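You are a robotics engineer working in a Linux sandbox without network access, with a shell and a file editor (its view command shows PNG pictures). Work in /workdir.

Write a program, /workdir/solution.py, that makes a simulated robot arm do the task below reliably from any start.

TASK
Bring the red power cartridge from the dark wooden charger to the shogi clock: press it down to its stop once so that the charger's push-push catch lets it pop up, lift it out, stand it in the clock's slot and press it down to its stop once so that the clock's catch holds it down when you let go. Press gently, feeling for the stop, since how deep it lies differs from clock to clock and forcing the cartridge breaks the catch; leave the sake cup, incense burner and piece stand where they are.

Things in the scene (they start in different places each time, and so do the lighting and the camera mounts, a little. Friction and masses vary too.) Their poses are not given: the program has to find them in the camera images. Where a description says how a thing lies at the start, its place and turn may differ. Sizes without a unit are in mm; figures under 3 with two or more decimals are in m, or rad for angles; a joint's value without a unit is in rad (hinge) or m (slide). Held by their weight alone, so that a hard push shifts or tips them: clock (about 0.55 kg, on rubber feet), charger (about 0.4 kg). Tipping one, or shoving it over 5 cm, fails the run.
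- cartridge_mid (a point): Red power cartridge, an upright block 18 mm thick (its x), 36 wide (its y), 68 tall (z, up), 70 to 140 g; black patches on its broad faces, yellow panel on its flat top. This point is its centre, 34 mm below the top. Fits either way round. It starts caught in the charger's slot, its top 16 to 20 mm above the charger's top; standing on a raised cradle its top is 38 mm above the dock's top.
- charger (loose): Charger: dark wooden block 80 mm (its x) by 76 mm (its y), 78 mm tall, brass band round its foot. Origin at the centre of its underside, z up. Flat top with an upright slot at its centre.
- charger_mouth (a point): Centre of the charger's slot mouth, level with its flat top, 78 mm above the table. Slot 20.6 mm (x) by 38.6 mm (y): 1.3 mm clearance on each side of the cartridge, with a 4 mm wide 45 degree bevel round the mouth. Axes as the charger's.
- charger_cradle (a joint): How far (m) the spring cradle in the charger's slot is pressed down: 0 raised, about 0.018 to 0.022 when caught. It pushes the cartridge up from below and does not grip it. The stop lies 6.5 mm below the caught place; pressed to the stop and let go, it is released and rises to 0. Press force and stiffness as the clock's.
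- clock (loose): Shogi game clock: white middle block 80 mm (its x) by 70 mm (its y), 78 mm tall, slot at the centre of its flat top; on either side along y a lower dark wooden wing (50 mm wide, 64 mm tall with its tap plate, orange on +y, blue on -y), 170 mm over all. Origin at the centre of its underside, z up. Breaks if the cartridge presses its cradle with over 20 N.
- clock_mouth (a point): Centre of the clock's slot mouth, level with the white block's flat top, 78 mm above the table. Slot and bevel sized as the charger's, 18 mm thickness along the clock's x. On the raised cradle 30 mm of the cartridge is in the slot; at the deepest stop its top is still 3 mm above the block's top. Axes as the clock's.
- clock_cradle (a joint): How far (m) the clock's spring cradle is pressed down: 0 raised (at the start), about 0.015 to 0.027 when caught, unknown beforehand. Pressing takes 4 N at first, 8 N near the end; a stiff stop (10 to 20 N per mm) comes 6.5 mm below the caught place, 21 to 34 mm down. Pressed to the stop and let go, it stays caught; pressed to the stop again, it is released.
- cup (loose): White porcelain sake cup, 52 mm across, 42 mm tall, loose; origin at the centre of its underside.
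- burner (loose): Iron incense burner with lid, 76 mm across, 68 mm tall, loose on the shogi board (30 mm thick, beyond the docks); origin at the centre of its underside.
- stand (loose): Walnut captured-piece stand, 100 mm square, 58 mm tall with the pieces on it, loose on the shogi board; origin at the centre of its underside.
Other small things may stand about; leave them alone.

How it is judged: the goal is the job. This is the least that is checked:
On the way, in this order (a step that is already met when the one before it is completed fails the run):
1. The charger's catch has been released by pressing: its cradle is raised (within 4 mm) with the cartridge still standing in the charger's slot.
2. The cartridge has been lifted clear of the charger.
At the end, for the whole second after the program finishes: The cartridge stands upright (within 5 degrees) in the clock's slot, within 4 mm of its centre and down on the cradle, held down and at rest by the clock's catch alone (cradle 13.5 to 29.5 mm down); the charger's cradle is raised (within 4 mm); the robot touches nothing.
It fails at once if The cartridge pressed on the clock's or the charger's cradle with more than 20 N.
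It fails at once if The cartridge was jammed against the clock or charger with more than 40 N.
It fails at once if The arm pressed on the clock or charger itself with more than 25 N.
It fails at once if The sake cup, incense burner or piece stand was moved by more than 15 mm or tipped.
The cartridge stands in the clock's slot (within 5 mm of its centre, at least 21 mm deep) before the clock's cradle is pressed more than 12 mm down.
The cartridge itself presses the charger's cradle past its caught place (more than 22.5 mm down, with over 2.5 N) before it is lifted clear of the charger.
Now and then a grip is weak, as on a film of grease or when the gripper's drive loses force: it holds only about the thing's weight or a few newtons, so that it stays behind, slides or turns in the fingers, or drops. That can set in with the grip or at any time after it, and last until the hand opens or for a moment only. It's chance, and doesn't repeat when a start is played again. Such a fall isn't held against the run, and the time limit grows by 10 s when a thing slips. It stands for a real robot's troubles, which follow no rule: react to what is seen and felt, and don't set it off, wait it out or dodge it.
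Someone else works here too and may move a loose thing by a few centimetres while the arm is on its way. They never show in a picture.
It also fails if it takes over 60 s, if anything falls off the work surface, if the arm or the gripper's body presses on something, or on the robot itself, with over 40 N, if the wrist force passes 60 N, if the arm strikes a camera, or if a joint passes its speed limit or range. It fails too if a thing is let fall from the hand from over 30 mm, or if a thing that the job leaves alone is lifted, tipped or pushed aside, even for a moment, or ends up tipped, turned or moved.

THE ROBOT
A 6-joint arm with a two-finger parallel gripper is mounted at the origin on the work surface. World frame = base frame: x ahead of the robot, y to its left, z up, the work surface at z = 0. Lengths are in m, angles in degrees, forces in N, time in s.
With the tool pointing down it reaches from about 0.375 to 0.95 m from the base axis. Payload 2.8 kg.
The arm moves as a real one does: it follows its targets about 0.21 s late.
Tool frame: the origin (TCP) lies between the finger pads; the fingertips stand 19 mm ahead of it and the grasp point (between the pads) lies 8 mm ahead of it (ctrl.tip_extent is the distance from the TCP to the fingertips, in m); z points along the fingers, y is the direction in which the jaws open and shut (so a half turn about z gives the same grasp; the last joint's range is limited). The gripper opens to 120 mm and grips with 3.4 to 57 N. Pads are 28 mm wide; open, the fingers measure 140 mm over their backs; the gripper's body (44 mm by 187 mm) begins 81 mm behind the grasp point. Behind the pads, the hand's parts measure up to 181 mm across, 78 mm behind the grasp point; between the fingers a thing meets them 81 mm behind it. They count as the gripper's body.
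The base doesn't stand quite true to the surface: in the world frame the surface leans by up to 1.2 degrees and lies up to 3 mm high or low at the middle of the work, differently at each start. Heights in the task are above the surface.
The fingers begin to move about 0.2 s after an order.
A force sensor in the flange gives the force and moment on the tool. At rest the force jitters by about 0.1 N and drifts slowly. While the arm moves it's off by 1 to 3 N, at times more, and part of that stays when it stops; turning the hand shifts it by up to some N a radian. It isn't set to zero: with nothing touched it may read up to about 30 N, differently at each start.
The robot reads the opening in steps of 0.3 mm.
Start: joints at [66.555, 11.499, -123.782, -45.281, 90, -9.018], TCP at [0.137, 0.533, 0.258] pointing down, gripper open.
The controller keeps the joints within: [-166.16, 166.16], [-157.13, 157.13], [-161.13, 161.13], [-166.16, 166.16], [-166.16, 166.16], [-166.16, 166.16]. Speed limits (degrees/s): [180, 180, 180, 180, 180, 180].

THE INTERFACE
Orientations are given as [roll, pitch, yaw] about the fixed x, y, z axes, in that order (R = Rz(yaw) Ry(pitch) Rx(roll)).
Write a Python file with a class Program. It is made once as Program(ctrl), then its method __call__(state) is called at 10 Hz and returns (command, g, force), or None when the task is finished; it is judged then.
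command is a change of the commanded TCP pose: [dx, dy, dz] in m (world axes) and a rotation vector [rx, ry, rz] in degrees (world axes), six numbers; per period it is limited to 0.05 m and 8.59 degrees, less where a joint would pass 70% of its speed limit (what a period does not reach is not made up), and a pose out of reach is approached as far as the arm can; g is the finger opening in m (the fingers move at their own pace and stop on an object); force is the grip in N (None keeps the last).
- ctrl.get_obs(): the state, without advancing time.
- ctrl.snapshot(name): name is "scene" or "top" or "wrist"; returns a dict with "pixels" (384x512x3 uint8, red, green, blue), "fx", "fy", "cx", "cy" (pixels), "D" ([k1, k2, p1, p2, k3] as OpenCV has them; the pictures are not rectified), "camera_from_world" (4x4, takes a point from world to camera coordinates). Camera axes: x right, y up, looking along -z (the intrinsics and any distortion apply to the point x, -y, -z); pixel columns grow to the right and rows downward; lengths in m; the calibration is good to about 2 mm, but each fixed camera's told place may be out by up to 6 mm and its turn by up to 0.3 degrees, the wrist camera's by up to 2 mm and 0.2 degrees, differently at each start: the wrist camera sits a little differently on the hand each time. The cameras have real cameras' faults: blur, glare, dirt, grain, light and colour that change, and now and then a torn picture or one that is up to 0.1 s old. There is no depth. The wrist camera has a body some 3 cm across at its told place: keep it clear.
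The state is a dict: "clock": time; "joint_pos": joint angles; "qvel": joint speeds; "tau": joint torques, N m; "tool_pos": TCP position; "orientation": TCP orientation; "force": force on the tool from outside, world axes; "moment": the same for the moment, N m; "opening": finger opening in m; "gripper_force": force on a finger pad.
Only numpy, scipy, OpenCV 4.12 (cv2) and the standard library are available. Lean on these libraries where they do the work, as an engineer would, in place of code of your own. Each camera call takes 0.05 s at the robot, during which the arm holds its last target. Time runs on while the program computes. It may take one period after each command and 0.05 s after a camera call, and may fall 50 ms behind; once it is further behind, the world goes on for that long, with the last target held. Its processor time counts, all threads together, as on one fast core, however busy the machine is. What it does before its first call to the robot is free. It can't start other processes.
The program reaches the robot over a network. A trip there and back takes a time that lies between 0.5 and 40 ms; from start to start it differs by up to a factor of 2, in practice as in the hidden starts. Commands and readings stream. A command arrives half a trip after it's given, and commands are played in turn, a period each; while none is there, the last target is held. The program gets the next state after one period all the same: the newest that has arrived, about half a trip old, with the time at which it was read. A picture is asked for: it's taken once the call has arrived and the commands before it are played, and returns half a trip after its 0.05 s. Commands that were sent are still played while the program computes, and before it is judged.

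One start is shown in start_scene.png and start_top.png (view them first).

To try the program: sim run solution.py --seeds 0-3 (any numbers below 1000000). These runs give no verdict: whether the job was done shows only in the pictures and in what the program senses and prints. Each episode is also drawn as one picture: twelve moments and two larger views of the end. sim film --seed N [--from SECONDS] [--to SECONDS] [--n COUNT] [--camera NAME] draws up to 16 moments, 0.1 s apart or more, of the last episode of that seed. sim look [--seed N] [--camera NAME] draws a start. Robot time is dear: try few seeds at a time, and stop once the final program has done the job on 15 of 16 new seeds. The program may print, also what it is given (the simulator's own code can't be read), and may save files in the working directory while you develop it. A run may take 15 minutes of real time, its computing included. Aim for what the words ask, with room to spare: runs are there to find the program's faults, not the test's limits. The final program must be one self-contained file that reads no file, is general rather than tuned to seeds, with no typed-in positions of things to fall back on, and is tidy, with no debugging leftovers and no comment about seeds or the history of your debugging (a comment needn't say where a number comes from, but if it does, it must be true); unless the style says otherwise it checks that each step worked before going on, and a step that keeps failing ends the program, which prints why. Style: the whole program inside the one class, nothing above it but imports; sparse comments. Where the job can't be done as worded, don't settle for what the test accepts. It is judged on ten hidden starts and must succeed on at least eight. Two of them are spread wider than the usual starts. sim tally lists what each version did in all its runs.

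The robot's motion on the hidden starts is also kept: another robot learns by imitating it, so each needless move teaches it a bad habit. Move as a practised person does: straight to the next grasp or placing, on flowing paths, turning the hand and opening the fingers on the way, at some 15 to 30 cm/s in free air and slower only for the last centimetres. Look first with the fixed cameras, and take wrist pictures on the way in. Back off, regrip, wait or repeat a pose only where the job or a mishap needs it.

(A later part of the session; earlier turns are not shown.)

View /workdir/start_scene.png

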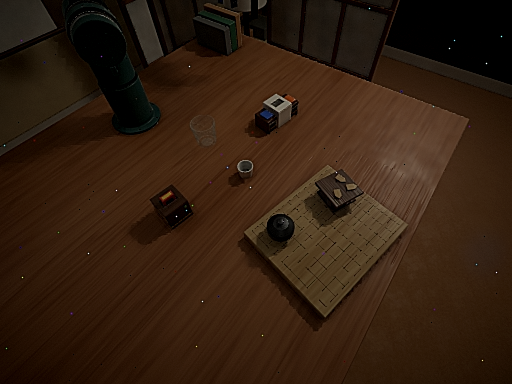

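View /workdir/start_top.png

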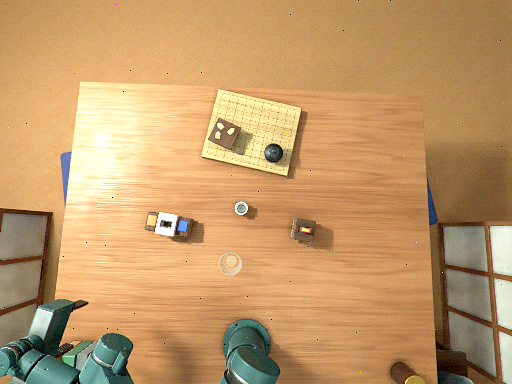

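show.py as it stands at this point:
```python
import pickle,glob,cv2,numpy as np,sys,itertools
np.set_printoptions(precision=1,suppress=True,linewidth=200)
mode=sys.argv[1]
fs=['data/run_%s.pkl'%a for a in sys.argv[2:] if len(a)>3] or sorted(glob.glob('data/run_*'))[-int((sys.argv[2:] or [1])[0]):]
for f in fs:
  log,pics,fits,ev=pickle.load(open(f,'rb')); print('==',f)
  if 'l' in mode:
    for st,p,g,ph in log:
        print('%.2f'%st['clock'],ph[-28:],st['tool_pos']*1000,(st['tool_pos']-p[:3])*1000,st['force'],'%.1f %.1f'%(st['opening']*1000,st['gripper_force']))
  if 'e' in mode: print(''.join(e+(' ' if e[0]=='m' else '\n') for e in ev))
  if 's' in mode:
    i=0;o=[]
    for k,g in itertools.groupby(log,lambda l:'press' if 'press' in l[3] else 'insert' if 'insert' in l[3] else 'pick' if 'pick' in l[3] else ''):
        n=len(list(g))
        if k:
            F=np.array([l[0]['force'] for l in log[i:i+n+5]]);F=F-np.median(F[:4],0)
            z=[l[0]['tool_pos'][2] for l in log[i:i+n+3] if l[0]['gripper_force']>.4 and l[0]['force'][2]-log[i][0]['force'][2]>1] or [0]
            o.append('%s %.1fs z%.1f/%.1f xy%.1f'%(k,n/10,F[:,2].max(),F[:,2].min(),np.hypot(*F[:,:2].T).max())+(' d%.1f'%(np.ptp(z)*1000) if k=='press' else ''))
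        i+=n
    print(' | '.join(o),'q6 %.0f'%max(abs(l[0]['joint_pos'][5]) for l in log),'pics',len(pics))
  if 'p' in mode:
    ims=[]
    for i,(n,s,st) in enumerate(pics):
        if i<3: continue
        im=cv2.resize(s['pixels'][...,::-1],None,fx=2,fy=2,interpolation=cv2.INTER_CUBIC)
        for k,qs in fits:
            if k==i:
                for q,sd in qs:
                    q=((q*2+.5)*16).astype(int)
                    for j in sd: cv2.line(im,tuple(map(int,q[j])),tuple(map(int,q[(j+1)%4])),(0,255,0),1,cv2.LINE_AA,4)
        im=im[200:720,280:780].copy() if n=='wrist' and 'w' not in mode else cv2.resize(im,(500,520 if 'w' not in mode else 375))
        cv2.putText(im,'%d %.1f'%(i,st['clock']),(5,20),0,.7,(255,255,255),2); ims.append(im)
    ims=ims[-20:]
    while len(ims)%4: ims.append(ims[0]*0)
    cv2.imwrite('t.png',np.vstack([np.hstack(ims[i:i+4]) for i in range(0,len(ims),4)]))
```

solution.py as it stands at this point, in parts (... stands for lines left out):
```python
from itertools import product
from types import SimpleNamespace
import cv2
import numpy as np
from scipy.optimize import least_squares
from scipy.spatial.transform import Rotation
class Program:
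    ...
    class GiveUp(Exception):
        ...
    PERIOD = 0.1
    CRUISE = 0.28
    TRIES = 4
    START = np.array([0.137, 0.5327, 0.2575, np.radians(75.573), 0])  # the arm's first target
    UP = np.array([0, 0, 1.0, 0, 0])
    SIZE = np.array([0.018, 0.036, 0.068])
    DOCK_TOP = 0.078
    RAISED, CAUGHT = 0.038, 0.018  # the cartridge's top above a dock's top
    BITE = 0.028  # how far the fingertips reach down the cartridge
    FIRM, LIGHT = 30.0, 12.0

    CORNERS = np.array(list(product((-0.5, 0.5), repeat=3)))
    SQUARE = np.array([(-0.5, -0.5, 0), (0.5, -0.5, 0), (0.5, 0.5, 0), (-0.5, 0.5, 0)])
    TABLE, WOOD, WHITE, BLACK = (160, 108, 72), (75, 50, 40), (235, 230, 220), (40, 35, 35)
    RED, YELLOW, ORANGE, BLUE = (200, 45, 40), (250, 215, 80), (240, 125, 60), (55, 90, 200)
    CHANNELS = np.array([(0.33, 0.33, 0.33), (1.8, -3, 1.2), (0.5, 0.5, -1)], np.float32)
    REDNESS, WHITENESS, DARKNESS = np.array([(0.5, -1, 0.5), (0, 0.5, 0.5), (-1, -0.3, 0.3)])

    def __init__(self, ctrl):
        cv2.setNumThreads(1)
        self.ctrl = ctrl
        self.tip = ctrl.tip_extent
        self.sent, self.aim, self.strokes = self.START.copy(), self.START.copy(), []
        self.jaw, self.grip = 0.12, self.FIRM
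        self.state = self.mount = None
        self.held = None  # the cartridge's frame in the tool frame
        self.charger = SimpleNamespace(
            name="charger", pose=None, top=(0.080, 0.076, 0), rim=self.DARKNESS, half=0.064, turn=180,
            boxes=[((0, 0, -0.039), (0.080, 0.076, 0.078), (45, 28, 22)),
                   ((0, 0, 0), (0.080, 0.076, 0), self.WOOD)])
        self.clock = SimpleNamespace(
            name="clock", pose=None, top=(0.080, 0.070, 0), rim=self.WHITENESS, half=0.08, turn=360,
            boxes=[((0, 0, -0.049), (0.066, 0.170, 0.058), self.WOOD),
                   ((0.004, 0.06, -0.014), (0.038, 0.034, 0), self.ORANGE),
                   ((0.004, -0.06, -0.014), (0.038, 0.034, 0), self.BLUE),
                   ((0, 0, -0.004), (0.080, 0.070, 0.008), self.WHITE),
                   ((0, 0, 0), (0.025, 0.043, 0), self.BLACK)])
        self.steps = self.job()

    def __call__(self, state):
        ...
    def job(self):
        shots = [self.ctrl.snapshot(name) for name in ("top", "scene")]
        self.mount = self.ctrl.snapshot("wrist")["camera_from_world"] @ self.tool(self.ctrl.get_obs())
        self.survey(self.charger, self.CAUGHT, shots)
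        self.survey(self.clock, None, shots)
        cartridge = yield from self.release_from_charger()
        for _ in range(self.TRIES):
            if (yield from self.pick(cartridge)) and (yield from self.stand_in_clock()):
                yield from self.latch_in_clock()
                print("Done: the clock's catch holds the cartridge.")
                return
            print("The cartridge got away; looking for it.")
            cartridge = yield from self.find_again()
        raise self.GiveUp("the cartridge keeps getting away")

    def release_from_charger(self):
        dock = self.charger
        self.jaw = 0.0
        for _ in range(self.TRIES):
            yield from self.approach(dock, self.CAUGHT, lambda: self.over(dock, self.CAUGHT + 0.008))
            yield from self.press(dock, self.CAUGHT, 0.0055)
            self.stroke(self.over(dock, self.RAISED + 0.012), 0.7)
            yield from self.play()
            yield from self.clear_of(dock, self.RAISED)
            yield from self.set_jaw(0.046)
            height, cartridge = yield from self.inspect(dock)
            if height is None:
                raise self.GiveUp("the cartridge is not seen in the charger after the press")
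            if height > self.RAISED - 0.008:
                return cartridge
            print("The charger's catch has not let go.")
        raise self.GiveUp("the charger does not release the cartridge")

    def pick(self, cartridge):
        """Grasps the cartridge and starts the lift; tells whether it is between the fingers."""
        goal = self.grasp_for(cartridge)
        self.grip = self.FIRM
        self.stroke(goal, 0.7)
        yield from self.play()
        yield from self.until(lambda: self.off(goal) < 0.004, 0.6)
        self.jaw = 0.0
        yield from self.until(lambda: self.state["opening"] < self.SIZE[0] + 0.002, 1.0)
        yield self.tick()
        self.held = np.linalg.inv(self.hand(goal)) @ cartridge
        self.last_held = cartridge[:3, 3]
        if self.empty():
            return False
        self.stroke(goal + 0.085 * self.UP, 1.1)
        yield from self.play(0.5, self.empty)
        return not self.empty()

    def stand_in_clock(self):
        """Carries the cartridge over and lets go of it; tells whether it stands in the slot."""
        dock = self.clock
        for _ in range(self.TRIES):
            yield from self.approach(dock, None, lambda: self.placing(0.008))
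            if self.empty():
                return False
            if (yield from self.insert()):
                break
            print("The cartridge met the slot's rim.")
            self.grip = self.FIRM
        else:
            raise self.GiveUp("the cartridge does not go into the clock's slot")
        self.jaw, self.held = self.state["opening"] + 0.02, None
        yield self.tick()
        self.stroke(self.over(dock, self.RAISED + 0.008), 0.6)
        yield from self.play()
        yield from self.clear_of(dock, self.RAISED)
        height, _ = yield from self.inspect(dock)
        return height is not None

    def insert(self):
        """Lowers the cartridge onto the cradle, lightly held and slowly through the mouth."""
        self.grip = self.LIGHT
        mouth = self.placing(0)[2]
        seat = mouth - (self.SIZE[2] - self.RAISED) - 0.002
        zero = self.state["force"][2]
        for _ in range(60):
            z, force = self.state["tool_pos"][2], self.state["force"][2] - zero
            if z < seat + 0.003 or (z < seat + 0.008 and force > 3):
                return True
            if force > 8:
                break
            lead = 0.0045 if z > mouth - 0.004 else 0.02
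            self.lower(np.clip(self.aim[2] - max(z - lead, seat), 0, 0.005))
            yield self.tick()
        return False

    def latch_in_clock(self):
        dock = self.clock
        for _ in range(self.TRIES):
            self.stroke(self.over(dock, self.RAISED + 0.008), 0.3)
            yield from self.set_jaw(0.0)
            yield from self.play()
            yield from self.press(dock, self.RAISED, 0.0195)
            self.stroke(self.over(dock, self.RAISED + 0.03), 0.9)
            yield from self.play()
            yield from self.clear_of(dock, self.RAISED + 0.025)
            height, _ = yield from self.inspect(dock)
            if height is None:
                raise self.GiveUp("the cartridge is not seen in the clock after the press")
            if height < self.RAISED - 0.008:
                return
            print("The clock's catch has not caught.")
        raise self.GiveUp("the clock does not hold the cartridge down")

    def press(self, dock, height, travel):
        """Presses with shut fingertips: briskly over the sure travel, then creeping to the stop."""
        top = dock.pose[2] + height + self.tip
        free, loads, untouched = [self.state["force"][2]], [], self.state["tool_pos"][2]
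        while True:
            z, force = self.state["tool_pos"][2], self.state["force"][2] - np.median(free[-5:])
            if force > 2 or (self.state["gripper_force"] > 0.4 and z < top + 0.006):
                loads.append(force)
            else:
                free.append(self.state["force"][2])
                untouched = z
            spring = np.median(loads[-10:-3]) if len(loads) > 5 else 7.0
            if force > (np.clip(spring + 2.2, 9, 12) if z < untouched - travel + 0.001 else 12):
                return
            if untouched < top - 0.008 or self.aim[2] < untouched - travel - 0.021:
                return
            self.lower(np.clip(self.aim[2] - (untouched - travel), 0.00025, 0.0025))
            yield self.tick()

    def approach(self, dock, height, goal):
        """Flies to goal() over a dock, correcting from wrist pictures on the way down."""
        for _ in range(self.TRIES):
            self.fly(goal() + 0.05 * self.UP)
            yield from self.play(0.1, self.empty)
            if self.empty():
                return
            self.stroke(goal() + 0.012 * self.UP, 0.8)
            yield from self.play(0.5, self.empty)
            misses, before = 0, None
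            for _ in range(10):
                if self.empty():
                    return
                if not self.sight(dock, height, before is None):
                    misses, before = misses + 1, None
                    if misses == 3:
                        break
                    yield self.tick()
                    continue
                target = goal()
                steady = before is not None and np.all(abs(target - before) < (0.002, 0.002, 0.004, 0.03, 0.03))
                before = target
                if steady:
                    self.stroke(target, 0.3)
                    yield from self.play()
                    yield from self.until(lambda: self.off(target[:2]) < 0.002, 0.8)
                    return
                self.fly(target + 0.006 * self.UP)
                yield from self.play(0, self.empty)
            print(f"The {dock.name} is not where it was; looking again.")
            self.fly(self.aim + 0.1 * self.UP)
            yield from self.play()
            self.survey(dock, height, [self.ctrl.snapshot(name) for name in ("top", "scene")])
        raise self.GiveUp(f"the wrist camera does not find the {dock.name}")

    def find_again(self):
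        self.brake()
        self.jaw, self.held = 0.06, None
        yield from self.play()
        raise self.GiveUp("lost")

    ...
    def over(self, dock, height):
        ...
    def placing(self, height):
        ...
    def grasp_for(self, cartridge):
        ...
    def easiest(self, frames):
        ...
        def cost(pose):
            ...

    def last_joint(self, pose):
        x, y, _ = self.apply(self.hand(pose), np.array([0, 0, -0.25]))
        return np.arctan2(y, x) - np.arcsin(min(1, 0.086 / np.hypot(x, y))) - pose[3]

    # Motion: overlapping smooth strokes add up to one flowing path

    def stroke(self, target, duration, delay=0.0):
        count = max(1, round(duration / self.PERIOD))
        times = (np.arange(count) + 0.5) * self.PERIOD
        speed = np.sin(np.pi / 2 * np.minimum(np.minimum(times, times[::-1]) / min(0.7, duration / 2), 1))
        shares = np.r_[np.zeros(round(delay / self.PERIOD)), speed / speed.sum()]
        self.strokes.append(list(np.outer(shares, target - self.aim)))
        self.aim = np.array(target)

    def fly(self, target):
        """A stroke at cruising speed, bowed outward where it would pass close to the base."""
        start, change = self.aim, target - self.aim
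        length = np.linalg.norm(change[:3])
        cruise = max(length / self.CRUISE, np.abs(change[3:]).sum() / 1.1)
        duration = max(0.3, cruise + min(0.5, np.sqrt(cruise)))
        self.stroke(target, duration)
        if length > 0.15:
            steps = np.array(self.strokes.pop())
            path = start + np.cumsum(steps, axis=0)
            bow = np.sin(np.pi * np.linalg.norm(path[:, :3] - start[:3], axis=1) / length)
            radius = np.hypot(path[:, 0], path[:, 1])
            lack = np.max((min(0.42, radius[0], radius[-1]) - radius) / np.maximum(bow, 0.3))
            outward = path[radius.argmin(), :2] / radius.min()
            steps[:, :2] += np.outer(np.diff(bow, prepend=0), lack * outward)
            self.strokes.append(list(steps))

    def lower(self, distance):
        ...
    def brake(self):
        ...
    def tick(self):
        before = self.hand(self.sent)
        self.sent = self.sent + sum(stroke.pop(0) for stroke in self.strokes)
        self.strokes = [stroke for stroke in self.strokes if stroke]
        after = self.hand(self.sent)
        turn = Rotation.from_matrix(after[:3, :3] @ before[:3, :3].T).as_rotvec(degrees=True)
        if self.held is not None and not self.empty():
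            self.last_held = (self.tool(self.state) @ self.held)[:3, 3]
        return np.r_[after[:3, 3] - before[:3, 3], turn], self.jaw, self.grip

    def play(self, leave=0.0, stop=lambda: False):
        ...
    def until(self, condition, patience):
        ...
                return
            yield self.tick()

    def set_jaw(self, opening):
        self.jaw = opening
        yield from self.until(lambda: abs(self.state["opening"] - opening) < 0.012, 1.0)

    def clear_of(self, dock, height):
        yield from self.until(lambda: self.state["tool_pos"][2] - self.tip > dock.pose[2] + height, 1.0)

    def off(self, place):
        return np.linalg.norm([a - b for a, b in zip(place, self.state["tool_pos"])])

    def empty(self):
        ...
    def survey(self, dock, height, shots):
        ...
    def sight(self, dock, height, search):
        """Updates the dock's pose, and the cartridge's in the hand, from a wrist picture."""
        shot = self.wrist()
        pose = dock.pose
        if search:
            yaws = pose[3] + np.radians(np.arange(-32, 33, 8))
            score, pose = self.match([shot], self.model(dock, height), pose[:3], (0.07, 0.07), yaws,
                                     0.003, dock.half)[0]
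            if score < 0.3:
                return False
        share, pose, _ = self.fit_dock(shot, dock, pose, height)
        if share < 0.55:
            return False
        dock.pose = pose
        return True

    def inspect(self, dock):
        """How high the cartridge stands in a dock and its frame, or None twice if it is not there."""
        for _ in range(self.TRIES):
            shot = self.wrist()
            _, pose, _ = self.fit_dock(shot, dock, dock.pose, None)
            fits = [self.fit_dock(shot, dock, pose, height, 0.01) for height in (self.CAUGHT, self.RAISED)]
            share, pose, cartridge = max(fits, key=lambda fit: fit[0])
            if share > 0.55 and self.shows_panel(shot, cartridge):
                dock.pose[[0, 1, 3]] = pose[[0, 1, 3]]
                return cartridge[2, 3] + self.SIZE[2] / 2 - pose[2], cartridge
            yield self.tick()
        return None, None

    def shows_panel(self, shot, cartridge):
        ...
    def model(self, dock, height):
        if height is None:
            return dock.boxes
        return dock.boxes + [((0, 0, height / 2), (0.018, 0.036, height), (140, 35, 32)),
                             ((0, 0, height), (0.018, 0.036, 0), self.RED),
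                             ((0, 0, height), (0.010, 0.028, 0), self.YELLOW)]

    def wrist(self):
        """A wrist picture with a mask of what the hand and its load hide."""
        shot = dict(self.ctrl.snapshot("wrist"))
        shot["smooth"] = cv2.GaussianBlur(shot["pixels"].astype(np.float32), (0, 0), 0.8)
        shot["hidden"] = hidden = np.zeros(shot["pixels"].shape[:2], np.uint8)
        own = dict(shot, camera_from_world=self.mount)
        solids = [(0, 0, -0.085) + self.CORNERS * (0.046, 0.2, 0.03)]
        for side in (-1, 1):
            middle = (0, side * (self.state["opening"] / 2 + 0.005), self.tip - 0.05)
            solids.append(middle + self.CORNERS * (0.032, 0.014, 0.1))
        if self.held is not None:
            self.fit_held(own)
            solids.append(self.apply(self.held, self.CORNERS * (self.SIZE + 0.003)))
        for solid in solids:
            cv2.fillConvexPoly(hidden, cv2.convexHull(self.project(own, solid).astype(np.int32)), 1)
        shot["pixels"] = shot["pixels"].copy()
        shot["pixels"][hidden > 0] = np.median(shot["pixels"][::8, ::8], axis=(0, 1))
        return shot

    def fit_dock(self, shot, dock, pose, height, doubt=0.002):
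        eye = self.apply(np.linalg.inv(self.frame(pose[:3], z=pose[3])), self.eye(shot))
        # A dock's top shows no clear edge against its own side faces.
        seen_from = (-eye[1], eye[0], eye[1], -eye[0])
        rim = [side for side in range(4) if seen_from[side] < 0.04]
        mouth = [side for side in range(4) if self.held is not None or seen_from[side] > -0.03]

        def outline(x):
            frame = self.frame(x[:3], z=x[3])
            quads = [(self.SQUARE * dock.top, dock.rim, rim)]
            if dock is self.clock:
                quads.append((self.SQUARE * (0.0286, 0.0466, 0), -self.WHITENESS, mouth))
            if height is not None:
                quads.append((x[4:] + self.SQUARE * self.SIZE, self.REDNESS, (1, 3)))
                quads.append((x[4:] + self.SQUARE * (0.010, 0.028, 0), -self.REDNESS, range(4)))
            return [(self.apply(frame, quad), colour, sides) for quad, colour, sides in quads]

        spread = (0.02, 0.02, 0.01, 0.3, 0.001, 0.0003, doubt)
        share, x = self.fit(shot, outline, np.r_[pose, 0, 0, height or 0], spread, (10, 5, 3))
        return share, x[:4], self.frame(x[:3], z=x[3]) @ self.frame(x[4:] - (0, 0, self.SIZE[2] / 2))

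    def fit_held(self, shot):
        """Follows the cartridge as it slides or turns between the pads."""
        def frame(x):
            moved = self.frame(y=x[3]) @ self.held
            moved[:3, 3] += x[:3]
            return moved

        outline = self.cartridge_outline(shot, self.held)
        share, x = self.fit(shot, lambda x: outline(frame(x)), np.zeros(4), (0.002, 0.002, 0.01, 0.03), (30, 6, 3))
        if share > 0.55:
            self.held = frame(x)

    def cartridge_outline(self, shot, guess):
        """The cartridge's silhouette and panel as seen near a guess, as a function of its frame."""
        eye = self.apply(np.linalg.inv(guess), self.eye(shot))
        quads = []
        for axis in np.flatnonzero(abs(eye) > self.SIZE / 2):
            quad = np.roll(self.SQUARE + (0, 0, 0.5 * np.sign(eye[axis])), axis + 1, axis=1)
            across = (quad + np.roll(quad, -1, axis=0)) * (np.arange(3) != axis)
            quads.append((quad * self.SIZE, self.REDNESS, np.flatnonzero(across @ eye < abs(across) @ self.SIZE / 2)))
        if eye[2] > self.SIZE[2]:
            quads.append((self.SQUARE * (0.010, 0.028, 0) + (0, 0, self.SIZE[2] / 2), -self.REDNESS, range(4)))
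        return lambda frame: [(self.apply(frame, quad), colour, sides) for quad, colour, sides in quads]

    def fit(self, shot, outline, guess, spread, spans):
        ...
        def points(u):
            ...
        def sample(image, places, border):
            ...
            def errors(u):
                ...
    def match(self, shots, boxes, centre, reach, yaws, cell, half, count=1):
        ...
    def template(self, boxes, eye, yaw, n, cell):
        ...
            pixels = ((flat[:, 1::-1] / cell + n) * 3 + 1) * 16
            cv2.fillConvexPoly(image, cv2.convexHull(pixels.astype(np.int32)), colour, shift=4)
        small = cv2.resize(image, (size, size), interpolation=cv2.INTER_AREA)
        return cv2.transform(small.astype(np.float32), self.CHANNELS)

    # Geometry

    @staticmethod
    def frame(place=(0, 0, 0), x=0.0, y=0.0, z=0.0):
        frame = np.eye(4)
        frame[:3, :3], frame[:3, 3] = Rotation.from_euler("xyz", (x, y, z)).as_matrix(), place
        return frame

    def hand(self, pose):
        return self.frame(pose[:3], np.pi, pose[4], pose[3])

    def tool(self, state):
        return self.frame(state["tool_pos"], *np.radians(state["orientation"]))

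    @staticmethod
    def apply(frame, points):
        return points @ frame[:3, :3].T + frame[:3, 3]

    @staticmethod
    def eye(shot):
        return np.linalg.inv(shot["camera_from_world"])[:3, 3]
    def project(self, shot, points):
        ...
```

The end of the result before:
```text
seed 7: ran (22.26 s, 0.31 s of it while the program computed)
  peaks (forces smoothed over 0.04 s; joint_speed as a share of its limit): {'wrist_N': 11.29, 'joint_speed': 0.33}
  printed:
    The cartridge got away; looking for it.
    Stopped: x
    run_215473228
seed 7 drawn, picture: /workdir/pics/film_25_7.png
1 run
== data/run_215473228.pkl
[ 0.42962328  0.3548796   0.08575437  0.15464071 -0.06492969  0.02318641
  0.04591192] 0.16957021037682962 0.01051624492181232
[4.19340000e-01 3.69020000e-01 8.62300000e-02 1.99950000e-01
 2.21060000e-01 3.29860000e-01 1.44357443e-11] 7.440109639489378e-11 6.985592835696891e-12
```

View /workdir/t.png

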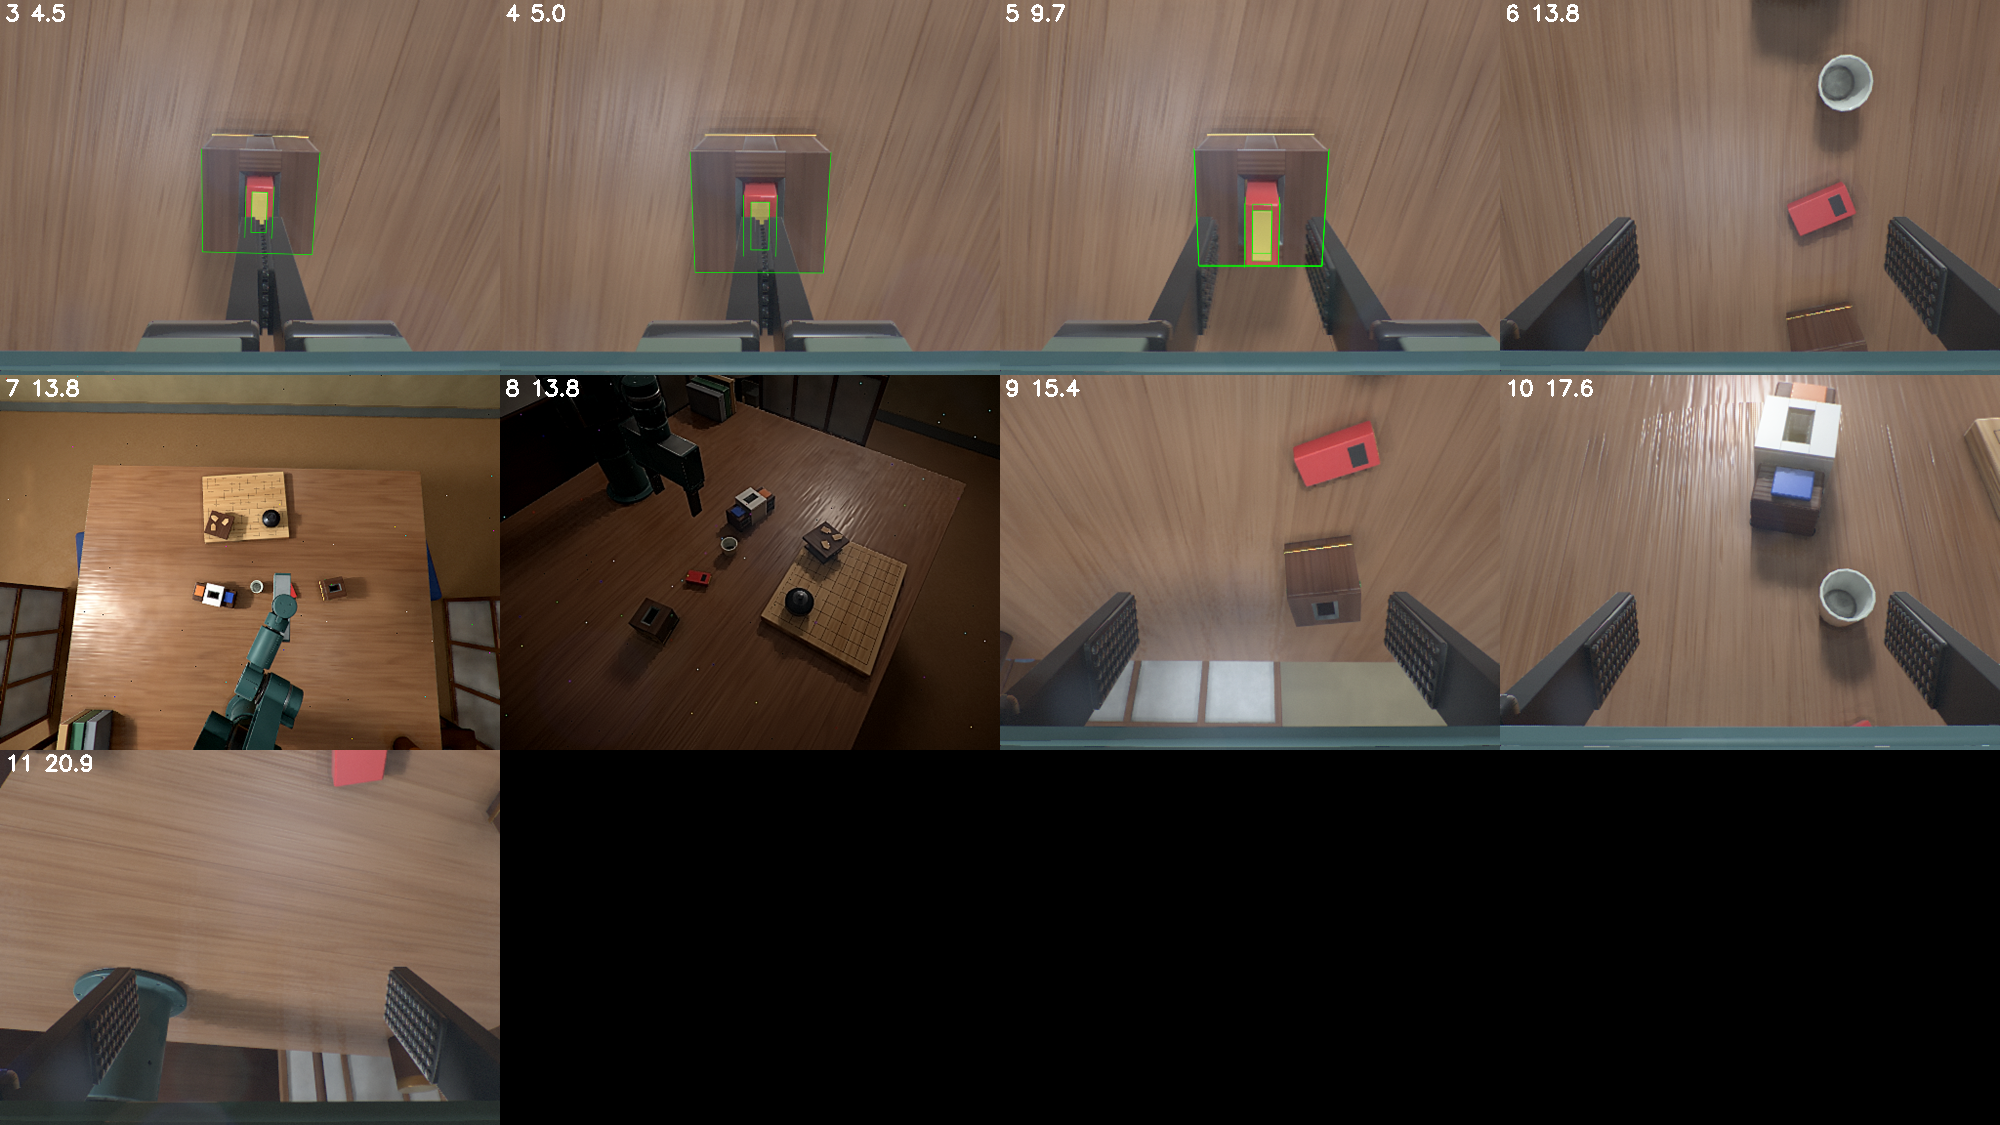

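```bash
cd /workdir; cat > ed.py <<'E'
s=open('solution.py').read()
def between(a,b,new):
    global s
    i=s.index(a);j=s.index(b,i);s=s[:i]+new+s[j:]
def rep(a,b):
    global s
    assert a in s,a
    s=s.replace(a,b)
def save(): open('solution.py','w').write(s)
E
python3 - <<'E'
from ed import *
between("        cartridge = yield from self.release_from_charger()","    def press(",'''        cartridge = yield from self.release_from_charger()
        for _ in range(self.TRIES):
            if (yield from self.bring(cartridge)):
                break
            print("The cartridge got away; looking for it.")
            dock, cartridge = yield from self.find_again()
            if dock is self.clock:
                break
        else:
            raise self.GiveUp("the cartridge keeps getting away")
        yield from self.latch_in_clock()
        print("Done: the clock's catch holds the cartridge.")

    def release_from_charger(self):
        dock = self.charger
        for _ in range(self.TRIES):
            self.jaw = 0.0
            yield from self.approach(dock, self.CAUGHT, lambda: self.over(dock, self.CAUGHT + 0.007))
            if not (yield from self.press(dock, self.CAUGHT, 0.0055)):
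                continue
            self.stroke(self.over(dock, self.RAISED + 0.01), 0.7)
            yield from self.play()
            yield from self.set_jaw(0.046)
            height, cartridge = yield from self.inspect(dock)
            if height is None:
                raise self.GiveUp("the cartridge is not seen in the charger after the press")
            if height > self.RAISED - 0.008:
                return cartridge
            print("The charger's catch has not let go.")
        raise self.GiveUp("the charger does not release the cartridge")

    def bring(self, cartridge):
        """Takes the cartridge from where it is to the clock; tells whether it stands in the slot."""
        if self.lies_low(cartridge):
            if not (yield from self.pick(cartridge)):
                return False
            cartridge = yield from self.lay_on_charger(cartridge)
        return cartridge is not None and (yield from self.pick(cartridge)) and (yield from self.stand_in_clock())

    def pick(self, cartridge):
        """Grasps the cartridge and starts the lift; tells whether it is between the fingers."""
        goal, width = self.grasp(cartridge)
        if np.linalg.norm((goal - self.aim)[[0, 1, 3]] * (1, 1, 0.04)) > 0.006:
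            self.fly(goal + (self.aim[2] - goal[2]) * self.UP)
            yield from self.play(0.1)
        self.fly(goal, 0.12)
        yield from self.play()
        yield from self.until(lambda: self.off(goal) < 0.005, 0.6)
        self.jaw, self.grip = 0.0, self.FIRM
        yield from self.until(lambda: self.state["opening"] < width + 0.002, 1.0)
        self.held, self.last_seen = np.linalg.inv(self.hand(goal)) @ cartridge, cartridge[:3, 3]
        self.stroke(goal + (max(goal[2], self.charger.pose[2] + 0.02) + 0.085 - goal[2]) * self.UP, 1.1)
        yield from self.play(0.5, self.empty)
        return not self.empty()

    def stand_in_clock(self):
        dock = self.clock
        for _ in range(self.TRIES):
            yield from self.approach(dock, None, lambda: self.easiest(self.placings(self.held, 0.007)))
            if self.empty():
                return False
            mouth = self.placings(self.held, 0)[0][2, 3]
            if (yield from self.set_down(dock, mouth, self.SIZE[2] - self.RAISED)):
                break
            print("The cartridge met the slot's rim.")
            self.grip = self.FIRM
        else:
            raise self.GiveUp("the cartridge does not go into the clock's slot")
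        yield from self.let_go()
        self.fly(self.over(dock, self.RAISED + 0.008), 0.16)
        yield from self.play()
        yield from self.until(lambda: self.off(self.aim) < 0.007, 0.6)
        height, _ = yield from self.inspect(dock)
        return height is not None

    def set_down(self, dock, level, depth):
        """Lowers the lightly held cartridge by depth past a level, feeling its way at that level."""
        self.grip = self.LIGHT
        lowest = dock.pose[2] + 0.003 + self.tip * np.cos(self.aim[4]) + self.PAD / 2 * abs(np.sin(self.aim[4]))
        seat = max(level - depth - 0.0035, lowest)
        zero = self.state["force"][2]
        for _ in range(60):
            z, force = self.state["tool_pos"][2], self.state["force"][2] - zero
            if z < seat + 0.003 or (z < seat + 0.01 and force > 3) or self.empty():
                return True
            if force > 7:
                break
            lead = 0.0045 if z > level - 0.005 else 0.02
            self.lower(np.clip(self.aim[2] - max(z - lead, seat), 0, 0.005))
            yield self.tick()
        return False

    def let_go(self):
        self.jaw, self.held = max(self.state["opening"], self.SIZE[0]) + 0.02, None
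        yield self.tick()

    def latch_in_clock(self):
        dock = self.clock
        for _ in range(self.TRIES):
            self.fly(self.over(dock, self.RAISED + 0.008))
            yield from self.set_jaw(0.0)
            yield from self.play()
            yield from self.press(dock, self.RAISED, 0.0195)
            self.stroke(self.over(dock, self.RAISED + 0.035), 0.9)
            yield from self.play()
            yield from self.until(lambda: self.off(self.aim) < 0.005, 0.6)
            height, _ = yield from self.inspect(dock)
            if height is None:
                raise self.GiveUp("the cartridge is not seen in the clock after the press")
            if height < self.RAISED - 0.008:
                return
            print("The clock's catch has not caught.")
        raise self.GiveUp("the clock does not hold the cartridge down")

''')
rep('''else 12):
                return
''','''else 12):
                return True
''')
rep('''0.021:
                return
''','''0.021:
                print(f"No stop felt in the {dock.name}.")
                return False
''')
between("    def find_again(","    # Motion:",'''    # After a slip

    def find_again(self):
        """The dock in which the cartridge stands, if any, and the cartridge's frame."""
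        self.brake()
        self.jaw, self.held = 0.06, None
        for dock in (self.charger, self.clock):
            if np.linalg.norm(self.last_seen[:2] - dock.pose[:2]) < 0.015:
                self.fly(self.over(dock, self.SIZE[2] + 0.008))
                yield from self.settle()
                height, cartridge = yield from self.inspect(dock)
                if height is not None:
                    return dock, cartridge
        self.jaw, place = 0.12, self.last_seen
        for _ in range(self.TRIES):
            x, y = place[:2] * max(1, 0.4 / np.linalg.norm(place[:2]))
            self.fly(self.easiest([self.hand([x, y, 0.24, self.aim[3] + turn, 0]) for turn in (0, np.pi)]))
            yield from self.settle()
            shot = self.wrist()
            for guess in self.loose_guesses([shot], place, 0.16)[:3]:
                cartridge = self.fit_loose(shot, guess)
                if cartridge is not None:
                    cartridge = yield from self.look_closely(cartridge)
                    if cartridge is not None:
                        return None, cartridge
                    break
            place = self.loose_guesses(self.fixed_shots(), self.last_seen, 0.3)[0][:3, 3]
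        raise self.GiveUp("the fallen cartridge is not found")

    def look_closely(self, cartridge):
        goal, width = self.grasp(cartridge)
        self.jaw = width + 0.04
        self.fly(goal + max(0.05, 0.135 - goal[2]) * self.UP)
        yield from self.settle()
        for _ in range(self.TRIES):
            seen = self.fit_loose(self.wrist(), cartridge)
            if seen is not None:
                self.jaw = width + 0.018
                return seen
            yield self.tick()
        return None

    def lay_on_charger(self, cartridge):
        """Lays a fallen cartridge on the charger's top, where a leaning hand has room to take it."""
        lying = cartridge.copy()
        lying[:3, 3] = (0, 0, abs(cartridge[2, :3]) @ self.SIZE / 2)
        rests = [self.frame(self.charger.pose[:3], z=turn) @ lying for turn in np.radians(np.arange(0, 360, 20))]
        hold = np.linalg.inv(self.held)
        goal = self.easiest([rest @ hold for rest in rests for grasp in self.grasps(rest)
                             if self.reaches(grasp, 140) and grasp[:3, 1] @ (rest @ hold)[:3, 1] > -0.5])
        rest = self.hand(goal) @ self.held
        self.fly(goal + 0.06 * self.UP)
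        yield from self.play(0.1, self.empty)
        self.stroke(goal + 0.008 * self.UP, 0.7)
        yield from self.play(0, self.empty)
        if self.empty():
            return None
        yield from self.set_down(self.charger, goal[2], 0)
        yield from self.let_go()
        self.stroke(self.aim + 0.05 * self.UP, 0.6)
        yield from self.play(0.2)
        return (yield from self.look_closely(rest))

    # Hand poses

    def over(self, dock, height):
        """Fingertips at a height over the slot; at the charger, jaws across the cartridge's thickness."""
        turns = np.radians((90, 270) if dock is self.charger else (0, 90, 180, 270))
        return self.easiest([self.hand([*dock.pose[:2], dock.pose[2] + height + self.tip, dock.pose[3] + turn, 0])
                             for turn in turns])

    def placings(self, held, height):
        """Tool frames that hold the cartridge upright with its foot at a height over the clock's slot."""
        centre = self.clock.pose[:3] + (0, 0, height + self.SIZE[2] / 2)
        return [self.frame(centre, z=self.clock.pose[3] + turn) @ np.linalg.inv(held) for turn in (0, np.pi)]

    def lies_low(self, cartridge):
        return abs(cartridge[2, 2]) < 0.5 and cartridge[2, 3] < self.table(cartridge[:3, 3]) + self.DOCK_TOP

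    def grasp(self, cartridge):
        """The hand pose for taking the cartridge, and the cartridge's width between the pads."""
        goal = self.easiest(self.grasps(cartridge))
        return goal, abs(self.hand(goal)[:3, 1] @ cartridge[:3, :3]) @ self.SIZE

    def grasps(self, cartridge):
        centre, axis = cartridge[:3, 3], cartridge[:3, 2]
        if axis[2] < -0.5:
            raise self.GiveUp("the cartridge stands on its head")
        if axis[2] > 0.5:
            place = centre + (0, 0, self.SIZE[2] / 2 - self.BITE + self.tip)
            yaw = np.arctan2(cartridge[1, 1], cartridge[0, 1])
            return [self.hand([*place, yaw + turn, 0]) for turn in (0, np.pi)]
        yaw, thickness = np.arctan2(axis[1], axis[0]), abs(cartridge[2, :3]) @ self.SIZE
        if self.lies_low(cartridge):
            place = centre + (0, 0, self.tip - 0.003)
            across, along = ([self.hand([*place, yaw + turn + flip, 0]) for flip in (0, np.pi)]
                             for turn in (0, np.pi / 2))
            room = self.finger_room(across[0], self.SIZE[0] + self.SIZE[1] - thickness)
            return across if room > min(0.002, self.finger_room(along[0], self.SIZE[2])) else along
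        # Leaning 45 degrees over the top end, the hand leans as far the other way once the cartridge stands.
        lean = np.pi / 4
        rise = (self.tip + self.PAD / 2) * np.sin(lean) + 0.004 - thickness / 2
        place = centre + 0.027 * axis + (0, 0, rise)
        frames = [self.hand([*place, yaw, lean]), self.hand([*place, yaw + np.pi, -lean])]
        return [frame for frame in frames
                if any(self.reaches(end, 140) for end in self.placings(np.linalg.inv(frame) @ cartridge, 0))]

    def finger_room(self, frame, width):
        """The least gap between the docks and the fingers opened round a width."""
        backs = self.apply(frame, self.SQUARE * (self.PAD, width + 0.038, 0))
        return min(np.min(np.max((abs(self.in_dock(dock.pose, backs) - middle) - np.divide(size, 2))[:, :2], axis=1))
                   for dock in (self.charger, self.clock) for middle, size, _ in dock.boxes)

    def easiest(self, frames):
        """Of equivalent tool frames, the reachable hand pose that takes the least turning."""
        poses = []
        for frame in frames:
            base, last, _, _ = self.arm(frame)
            yaw = np.arctan2(frame[0, 1], -frame[1, 1])
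            yaw += 2 * np.pi * np.round((base - last - yaw) / (2 * np.pi))
            there = np.linalg.norm(frame[:2, 3] - self.aim[:2]) < 0.06 and abs(yaw - self.aim[3]) < 0.5
            if self.reaches(frame, 163 if there else 153):
                poses.append(np.array([*frame[:3, 3], yaw, np.arctan2(-frame[2, 0], -frame[2, 2])]))
        if not poses:
            raise self.GiveUp("the next hand pose is out of reach")
        return min(poses, key=lambda pose: abs(pose[3] - self.aim[3]))

    def reaches(self, frame, last_limit_degrees):
        _, last, stretch, wrist_height = self.arm(frame)
        return abs(np.degrees(last)) < last_limit_degrees and stretch < 0.78 and wrist_height > 0.19

    def arm(self, frame):
        """First and last joint angles, and the fourth joint's distance from the shoulder and height."""
        x, y, z = self.apply(frame, np.array([0, 0, -0.221]))
        base = np.arctan2(y, x) - np.arcsin(min(1, 0.0862 / np.hypot(x, y)))
        outward = np.array([np.cos(base), np.sin(base), 0])
        link = np.cross(frame[:3, 2], (-outward[1], outward[0], 0))
        link *= 0.2 / np.linalg.norm(link)
        fourth = (x, y, z) - link
        last = np.arctan2(-frame[:3, 1] @ link, frame[:3, 0] @ link)
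        return base, last, np.hypot(fourth @ outward, fourth[2] - 0.33), fourth[2]

''')
rep("def stroke(self, target, duration, delay=0.0):","def stroke(self, target, duration):")
rep("        shares = np.r_[np.zeros(round(delay / self.PERIOD)), speed / speed.sum()]\n","")
rep("np.outer(shares,","np.outer(speed / speed.sum(),")
rep("def fly(self, target):","def fly(self, target, speed=CRUISE):")
rep("A stroke at cruising speed, bowed","A stroke timed by its length, bowed")
rep("length / self.CRUISE","length / speed")
rep("self.last_held","self.last_seen")
rep("self.state = self.mount = None","self.state = self.mount = self.last_seen = None")
rep("    FIRM, LIGHT","    PAD = 0.028\n    FIRM, LIGHT")
rep('[self.ctrl.snapshot(name) for name in ("top", "scene")]','self.fixed_shots()')
rep("    def wrist(self):",'''    def fixed_shots(self):
        return [self.ctrl.snapshot(name) for name in ("top", "scene")]

    def wrist(self):''')
between("    def clear_of(","    def off(",'''    def settle(self):
        yield from self.play()
        for _ in range(3):
            yield self.tick()

''')
between("            _, pose, _ = self.fit_dock(shot, dock, dock.pose, None)","        return None, None",'''            fits = [self.fit_dock(shot, dock, dock.pose, height, True) for height in (self.CAUGHT, self.RAISED)]
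            for share, pose, cartridge in sorted(fits, key=lambda fit: -fit[0]):
                height = cartridge[2, 3] + self.SIZE[2] / 2 - pose[2]
                if share > 0.55 and 0 < height < self.RAISED + 0.008 and self.shows_panel(shot, cartridge):
                    dock.pose[[0, 1, 3]] = pose[[0, 1, 3]]
                    return height, cartridge
            self.fly(self.aim + 0.015 * self.UP)
            yield from self.play()
''')
rep("pose, height, doubt=0.002):\n        eye = self.apply(np.linalg.inv(self.frame(pose[:3], z=pose[3])), self.eye(shot))",'''pose, height, gauge=False):
        """Share of the outline found, dock pose and cartridge frame; gauge leaves the height open."""
        eye = self.in_dock(pose, self.eye(shot))''')
rep("spread = (0.02, 0.02, 0.01, 0.3, 0.001, 0.0003, doubt)","spread = (0.002, 0.002, 0.002, 0.03, 5e-4, 5e-4, 0.01) if gauge else (0.02, 0.02, 0.01, 0.3, 5e-4, 5e-4, 0.002)")
rep("self.REDNESS, (1, 3)))","self.REDNESS, rim))")
rep("    def fit_held(",'''    def loose_guesses(self, shots, place, reach):
        """Frames in which the cartridge may rest on the table or a dock near a place, best first."""
        found = []
        for rest, marks in ((self.frame(y=-np.pi / 2), [self.PATCH]), (self.frame(x=np.pi / 2), []),
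                            (self.frame(), [self.PANEL])):
            turn = rest[:3, :3]
            rest[2, 3] = -abs(turn[2]) @ self.SIZE / 2
            boxes = [(self.apply(rest, np.array(middle)), abs(turn) @ size, colour)
                     for middle, size, colour in [((0, 0, 0), self.SIZE, self.RED)] + marks]
            for support in (0, self.DOCK_TOP):
                centre = (*place[:2], self.table(place) + support - 2 * rest[2, 3])
                yaws = np.radians(np.arange(0, 360 if self.PATCH in marks else 180, 15))
                score, pose = self.match(shots, boxes, centre, (reach, reach), yaws, 0.004, 0.048)[0]
                if not support or min(np.linalg.norm((pose - d.pose)[:2]) for d in (self.charger, self.clock)) < 0.08:
                    found.append((score, self.frame(pose[:3], z=pose[3]) @ rest))
        return [frame for _, frame in sorted(found, key=lambda pair: -pair[0])]

    def fit_loose(self, shot, guess):
        """The frame of a cartridge that rests near a guess, its top end told by its marks, or None."""
        def frame(x):
            moved = self.frame(z=x[3]) @ guess
            moved[:3, 3] = guess[:3, 3] + x[:3]
            return moved

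        outline = self.cartridge_outline(shot, guess)
        share, x = self.fit(shot, lambda x: outline(frame(x)), np.zeros(4), (0.01, 0.01, 5e-4, 0.2), (12, 5, 3))
        if share < 0.55:
            return None
        marks = np.array([self.PATCH[0], np.multiply(self.PATCH[0], (-1, 1, 1)), self.PANEL[0], (0, 0, 0)])

        def evidence(cartridge):
            at = self.project(shot, self.apply(cartridge, marks)).astype(np.float32)
            redness = cv2.remap(shot["smooth"], at[None], None, cv2.INTER_LINEAR)[0] @ self.REDNESS
            eye = self.apply(np.linalg.inv(cartridge), self.eye(shot))
            facing = np.maximum((eye[0], -eye[0], eye[2]) - self.SIZE[[0, 0, 2]] / 2, 0)
            return facing @ (0.5 * redness[3] - redness[:3])
        half_turn = np.diag((-1, 1, -1, 1) if abs(guess[2, 1]) > 0.5 else (1, -1, -1, 1))
        return max((frame(x), frame(x) @ half_turn), key=evidence)

    def fit_held(''')
between("        def frame(x):\n            moved = self.frame(y=x[3]) @ self.held","    def cartridge_outline",'''        def frame(x):
            return self.frame(x[:3], y=x[3]) @ self.held

        best = (0.55, np.zeros(4))
        for slide, turn in product((0, 0.014), (0, -0.3, 0.3)):
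            guess = np.array([0, 0, slide, turn])
            outline = self.cartridge_outline(shot, frame(guess))
            fit = self.fit(shot, lambda x: outline(frame(x)), guess, (0.002, 0.002, 0.01, 0.05), (24, 6, 3))
            best = max(best, fit, key=lambda pair: pair[0])
            if best[0] > 0.8:
                break
        self.held = frame(best[1])

''')
rep("    CHANNELS =","""    PATCH = ((0.009, 0, 0.02), (0, 0.02, 0.014), BLACK)
    PANEL = ((0, 0, 0.034), (0.010, 0.028, 0), YELLOW)
    CHANNELS =""")
rep("((0, 0, height), (0.010, 0.028, 0), self.YELLOW)","((0, 0, height), *self.PANEL[1:])")
rep("self.SQUARE * (0.010, 0.028, 0) + (0, 0, self.SIZE[2] / 2)","self.PANEL[0] + self.SQUARE * self.PANEL[1]")
rep("self.SQUARE * (0.010, 0.028, 0)","self.SQUARE * self.PANEL[1]")
rep("    @staticmethod\n    def apply(",'''    def in_dock(self, pose, points):
        return self.apply(np.linalg.inv(self.frame(pose[:3], z=pose[3])), points)

    def table(self, place):
        """The surface's height near a place, from the heights of the two docks."""
        first, span = self.charger.pose[:3], self.clock.pose[:3] - self.charger.pose[:3]
        return first[2] + span[2] * ((place - first)[:2] @ span[:2]) / (span[:2] @ span[:2]) - self.DOCK_TOP

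    @staticmethod
    def apply(''')
save()
E
sed -i "s/'insert' if 'insert' in/'insert' if 'set_down' in/" show.py
cat > toff.py <<'E'
import glob,pickle,time,numpy as np,types
from solution import Program
np.set_printoptions(precision=3,suppress=True,linewidth=200)
def mk(f,i):
    log,pics,_,_=pickle.load(open(f,'rb'))
    p=Program(types.SimpleNamespace(tip_extent=.019,snapshot=lambda n:pics[i][1])); p.state=pics[i][2]
    p.mount=pics[2][1]['camera_from_world']@p.tool(pics[2][2]); return p,pics
p,pics=mk('data/run_215473228.pkl',6)
for d,h in((p.charger,.018),(p.clock,None)): p.survey(d,h,[x[1] for x in pics[:2]])
p.charger.pose[2]=.0745
sh=p.wrist();t=time.process_time();G=p.loose_guesses([sh],np.array([.48,-.2,.1]),.16);print(time.process_time()-t)
for g in G: r=p.fit_loose(sh,g); print(g[:3,3],g[:3,2],None if r is None else (r[:3,3],r[:3,2]))
t=time.process_time();print(p.loose_guesses([pics[7][1],pics[8][1]],np.array([.48,-.2,.1]),.3)[0][:3,3],time.process_time()-t)
for f in ['215177213','215145803','215022552']:
    p,_=mk('data/run_%s.pkl'%f,7)
    H=p.frame((0,0,.025),np.pi,0,np.pi/2)
    for dz,a in [(0,0),(-.01,0),(-.02,0),(.008,0),(0,.15),(0,-.15),(0,.35),(-.01,-.35)]:
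        p.held=p.frame((0,0,dz),y=a)@H;t=time.process_time();p.wrist();print(dz,a,p.held[:3,3]*1000,p.held[0,2].round(3),round(time.process_time()-t,2))
E
OMP_NUM_THREADS=1 python3 toff.py
```

```text
0.20163449500000008
[ 0.492 -0.16   0.006] [0.866 0.5   0.   ] (array([ 0.492, -0.158,  0.006]), array([0.92 , 0.393, 0.   ]))
[ 0.492 -0.156  0.015] [0.866 0.5   0.   ] (array([ 0.492, -0.158,  0.015]), array([0.919, 0.394, 0.   ]))
[ 0.48  -0.164  0.031] [0. 0. 1.] None
[ 0.492 -0.16   0.015] 0.762227555
0 0 [-1.69   1.074 30.307] -0.003 0.01
-0.01 0 [-1.696  1.079 30.334] -0.003 0.02
-0.02 0 [-1.694  1.077 30.333] -0.003 0.06
0.008 0 [-1.731  1.079 30.42 ] -0.003 0.01
0 0.15 [-1.695  1.077 30.338] -0.003 0.01
0 -0.15 [-1.689  1.078 30.313] -0.003 0.01
0 0.35 [-1.708  1.077 30.369] -0.003 0.03
-0.01 -0.35 [-1.797  1.085 30.571] -0.004 0.04
0 0 [-1.168  0.747 28.761] -0.015 0.02
-0.01 0 [-1.177  0.748 28.789] -0.015 0.01
-0.02 0 [-1.177  0.748 28.788] -0.015 0.01
0.008 0 [-1.208  0.749 28.855] -0.015 0.01
0 0.15 [-1.185  0.748 28.808] -0.015 0.01
0 -0.15 [-1.167  0.747 28.765] -0.015 0.01
0 0.35 [-1.185  0.748 28.809] -0.015 0.02
-0.01 -0.35 [-1.257  0.754 28.969] -0.016 0.04
0 0 [ 0.019  1.021 28.14 ] -0.017 0.02
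-0.01 0 [ 0.014  1.021 28.154] -0.017 0.01
-0.02 0 [ 0.005  1.021 28.159] -0.017 0.02
0.008 0 [ 0.003  1.022 28.189] -0.017 0.01
0 0.15 [ 0.017  1.02  28.157] -0.017 0.01
0 -0.15 [ 0.013  1.021 28.156] -0.017 0.01
0 0.35 [ 0.015  1.021 28.167] -0.017 0.02
-0.01 -0.35 [-0.026  1.023 28.244] -0.017 0.04
```

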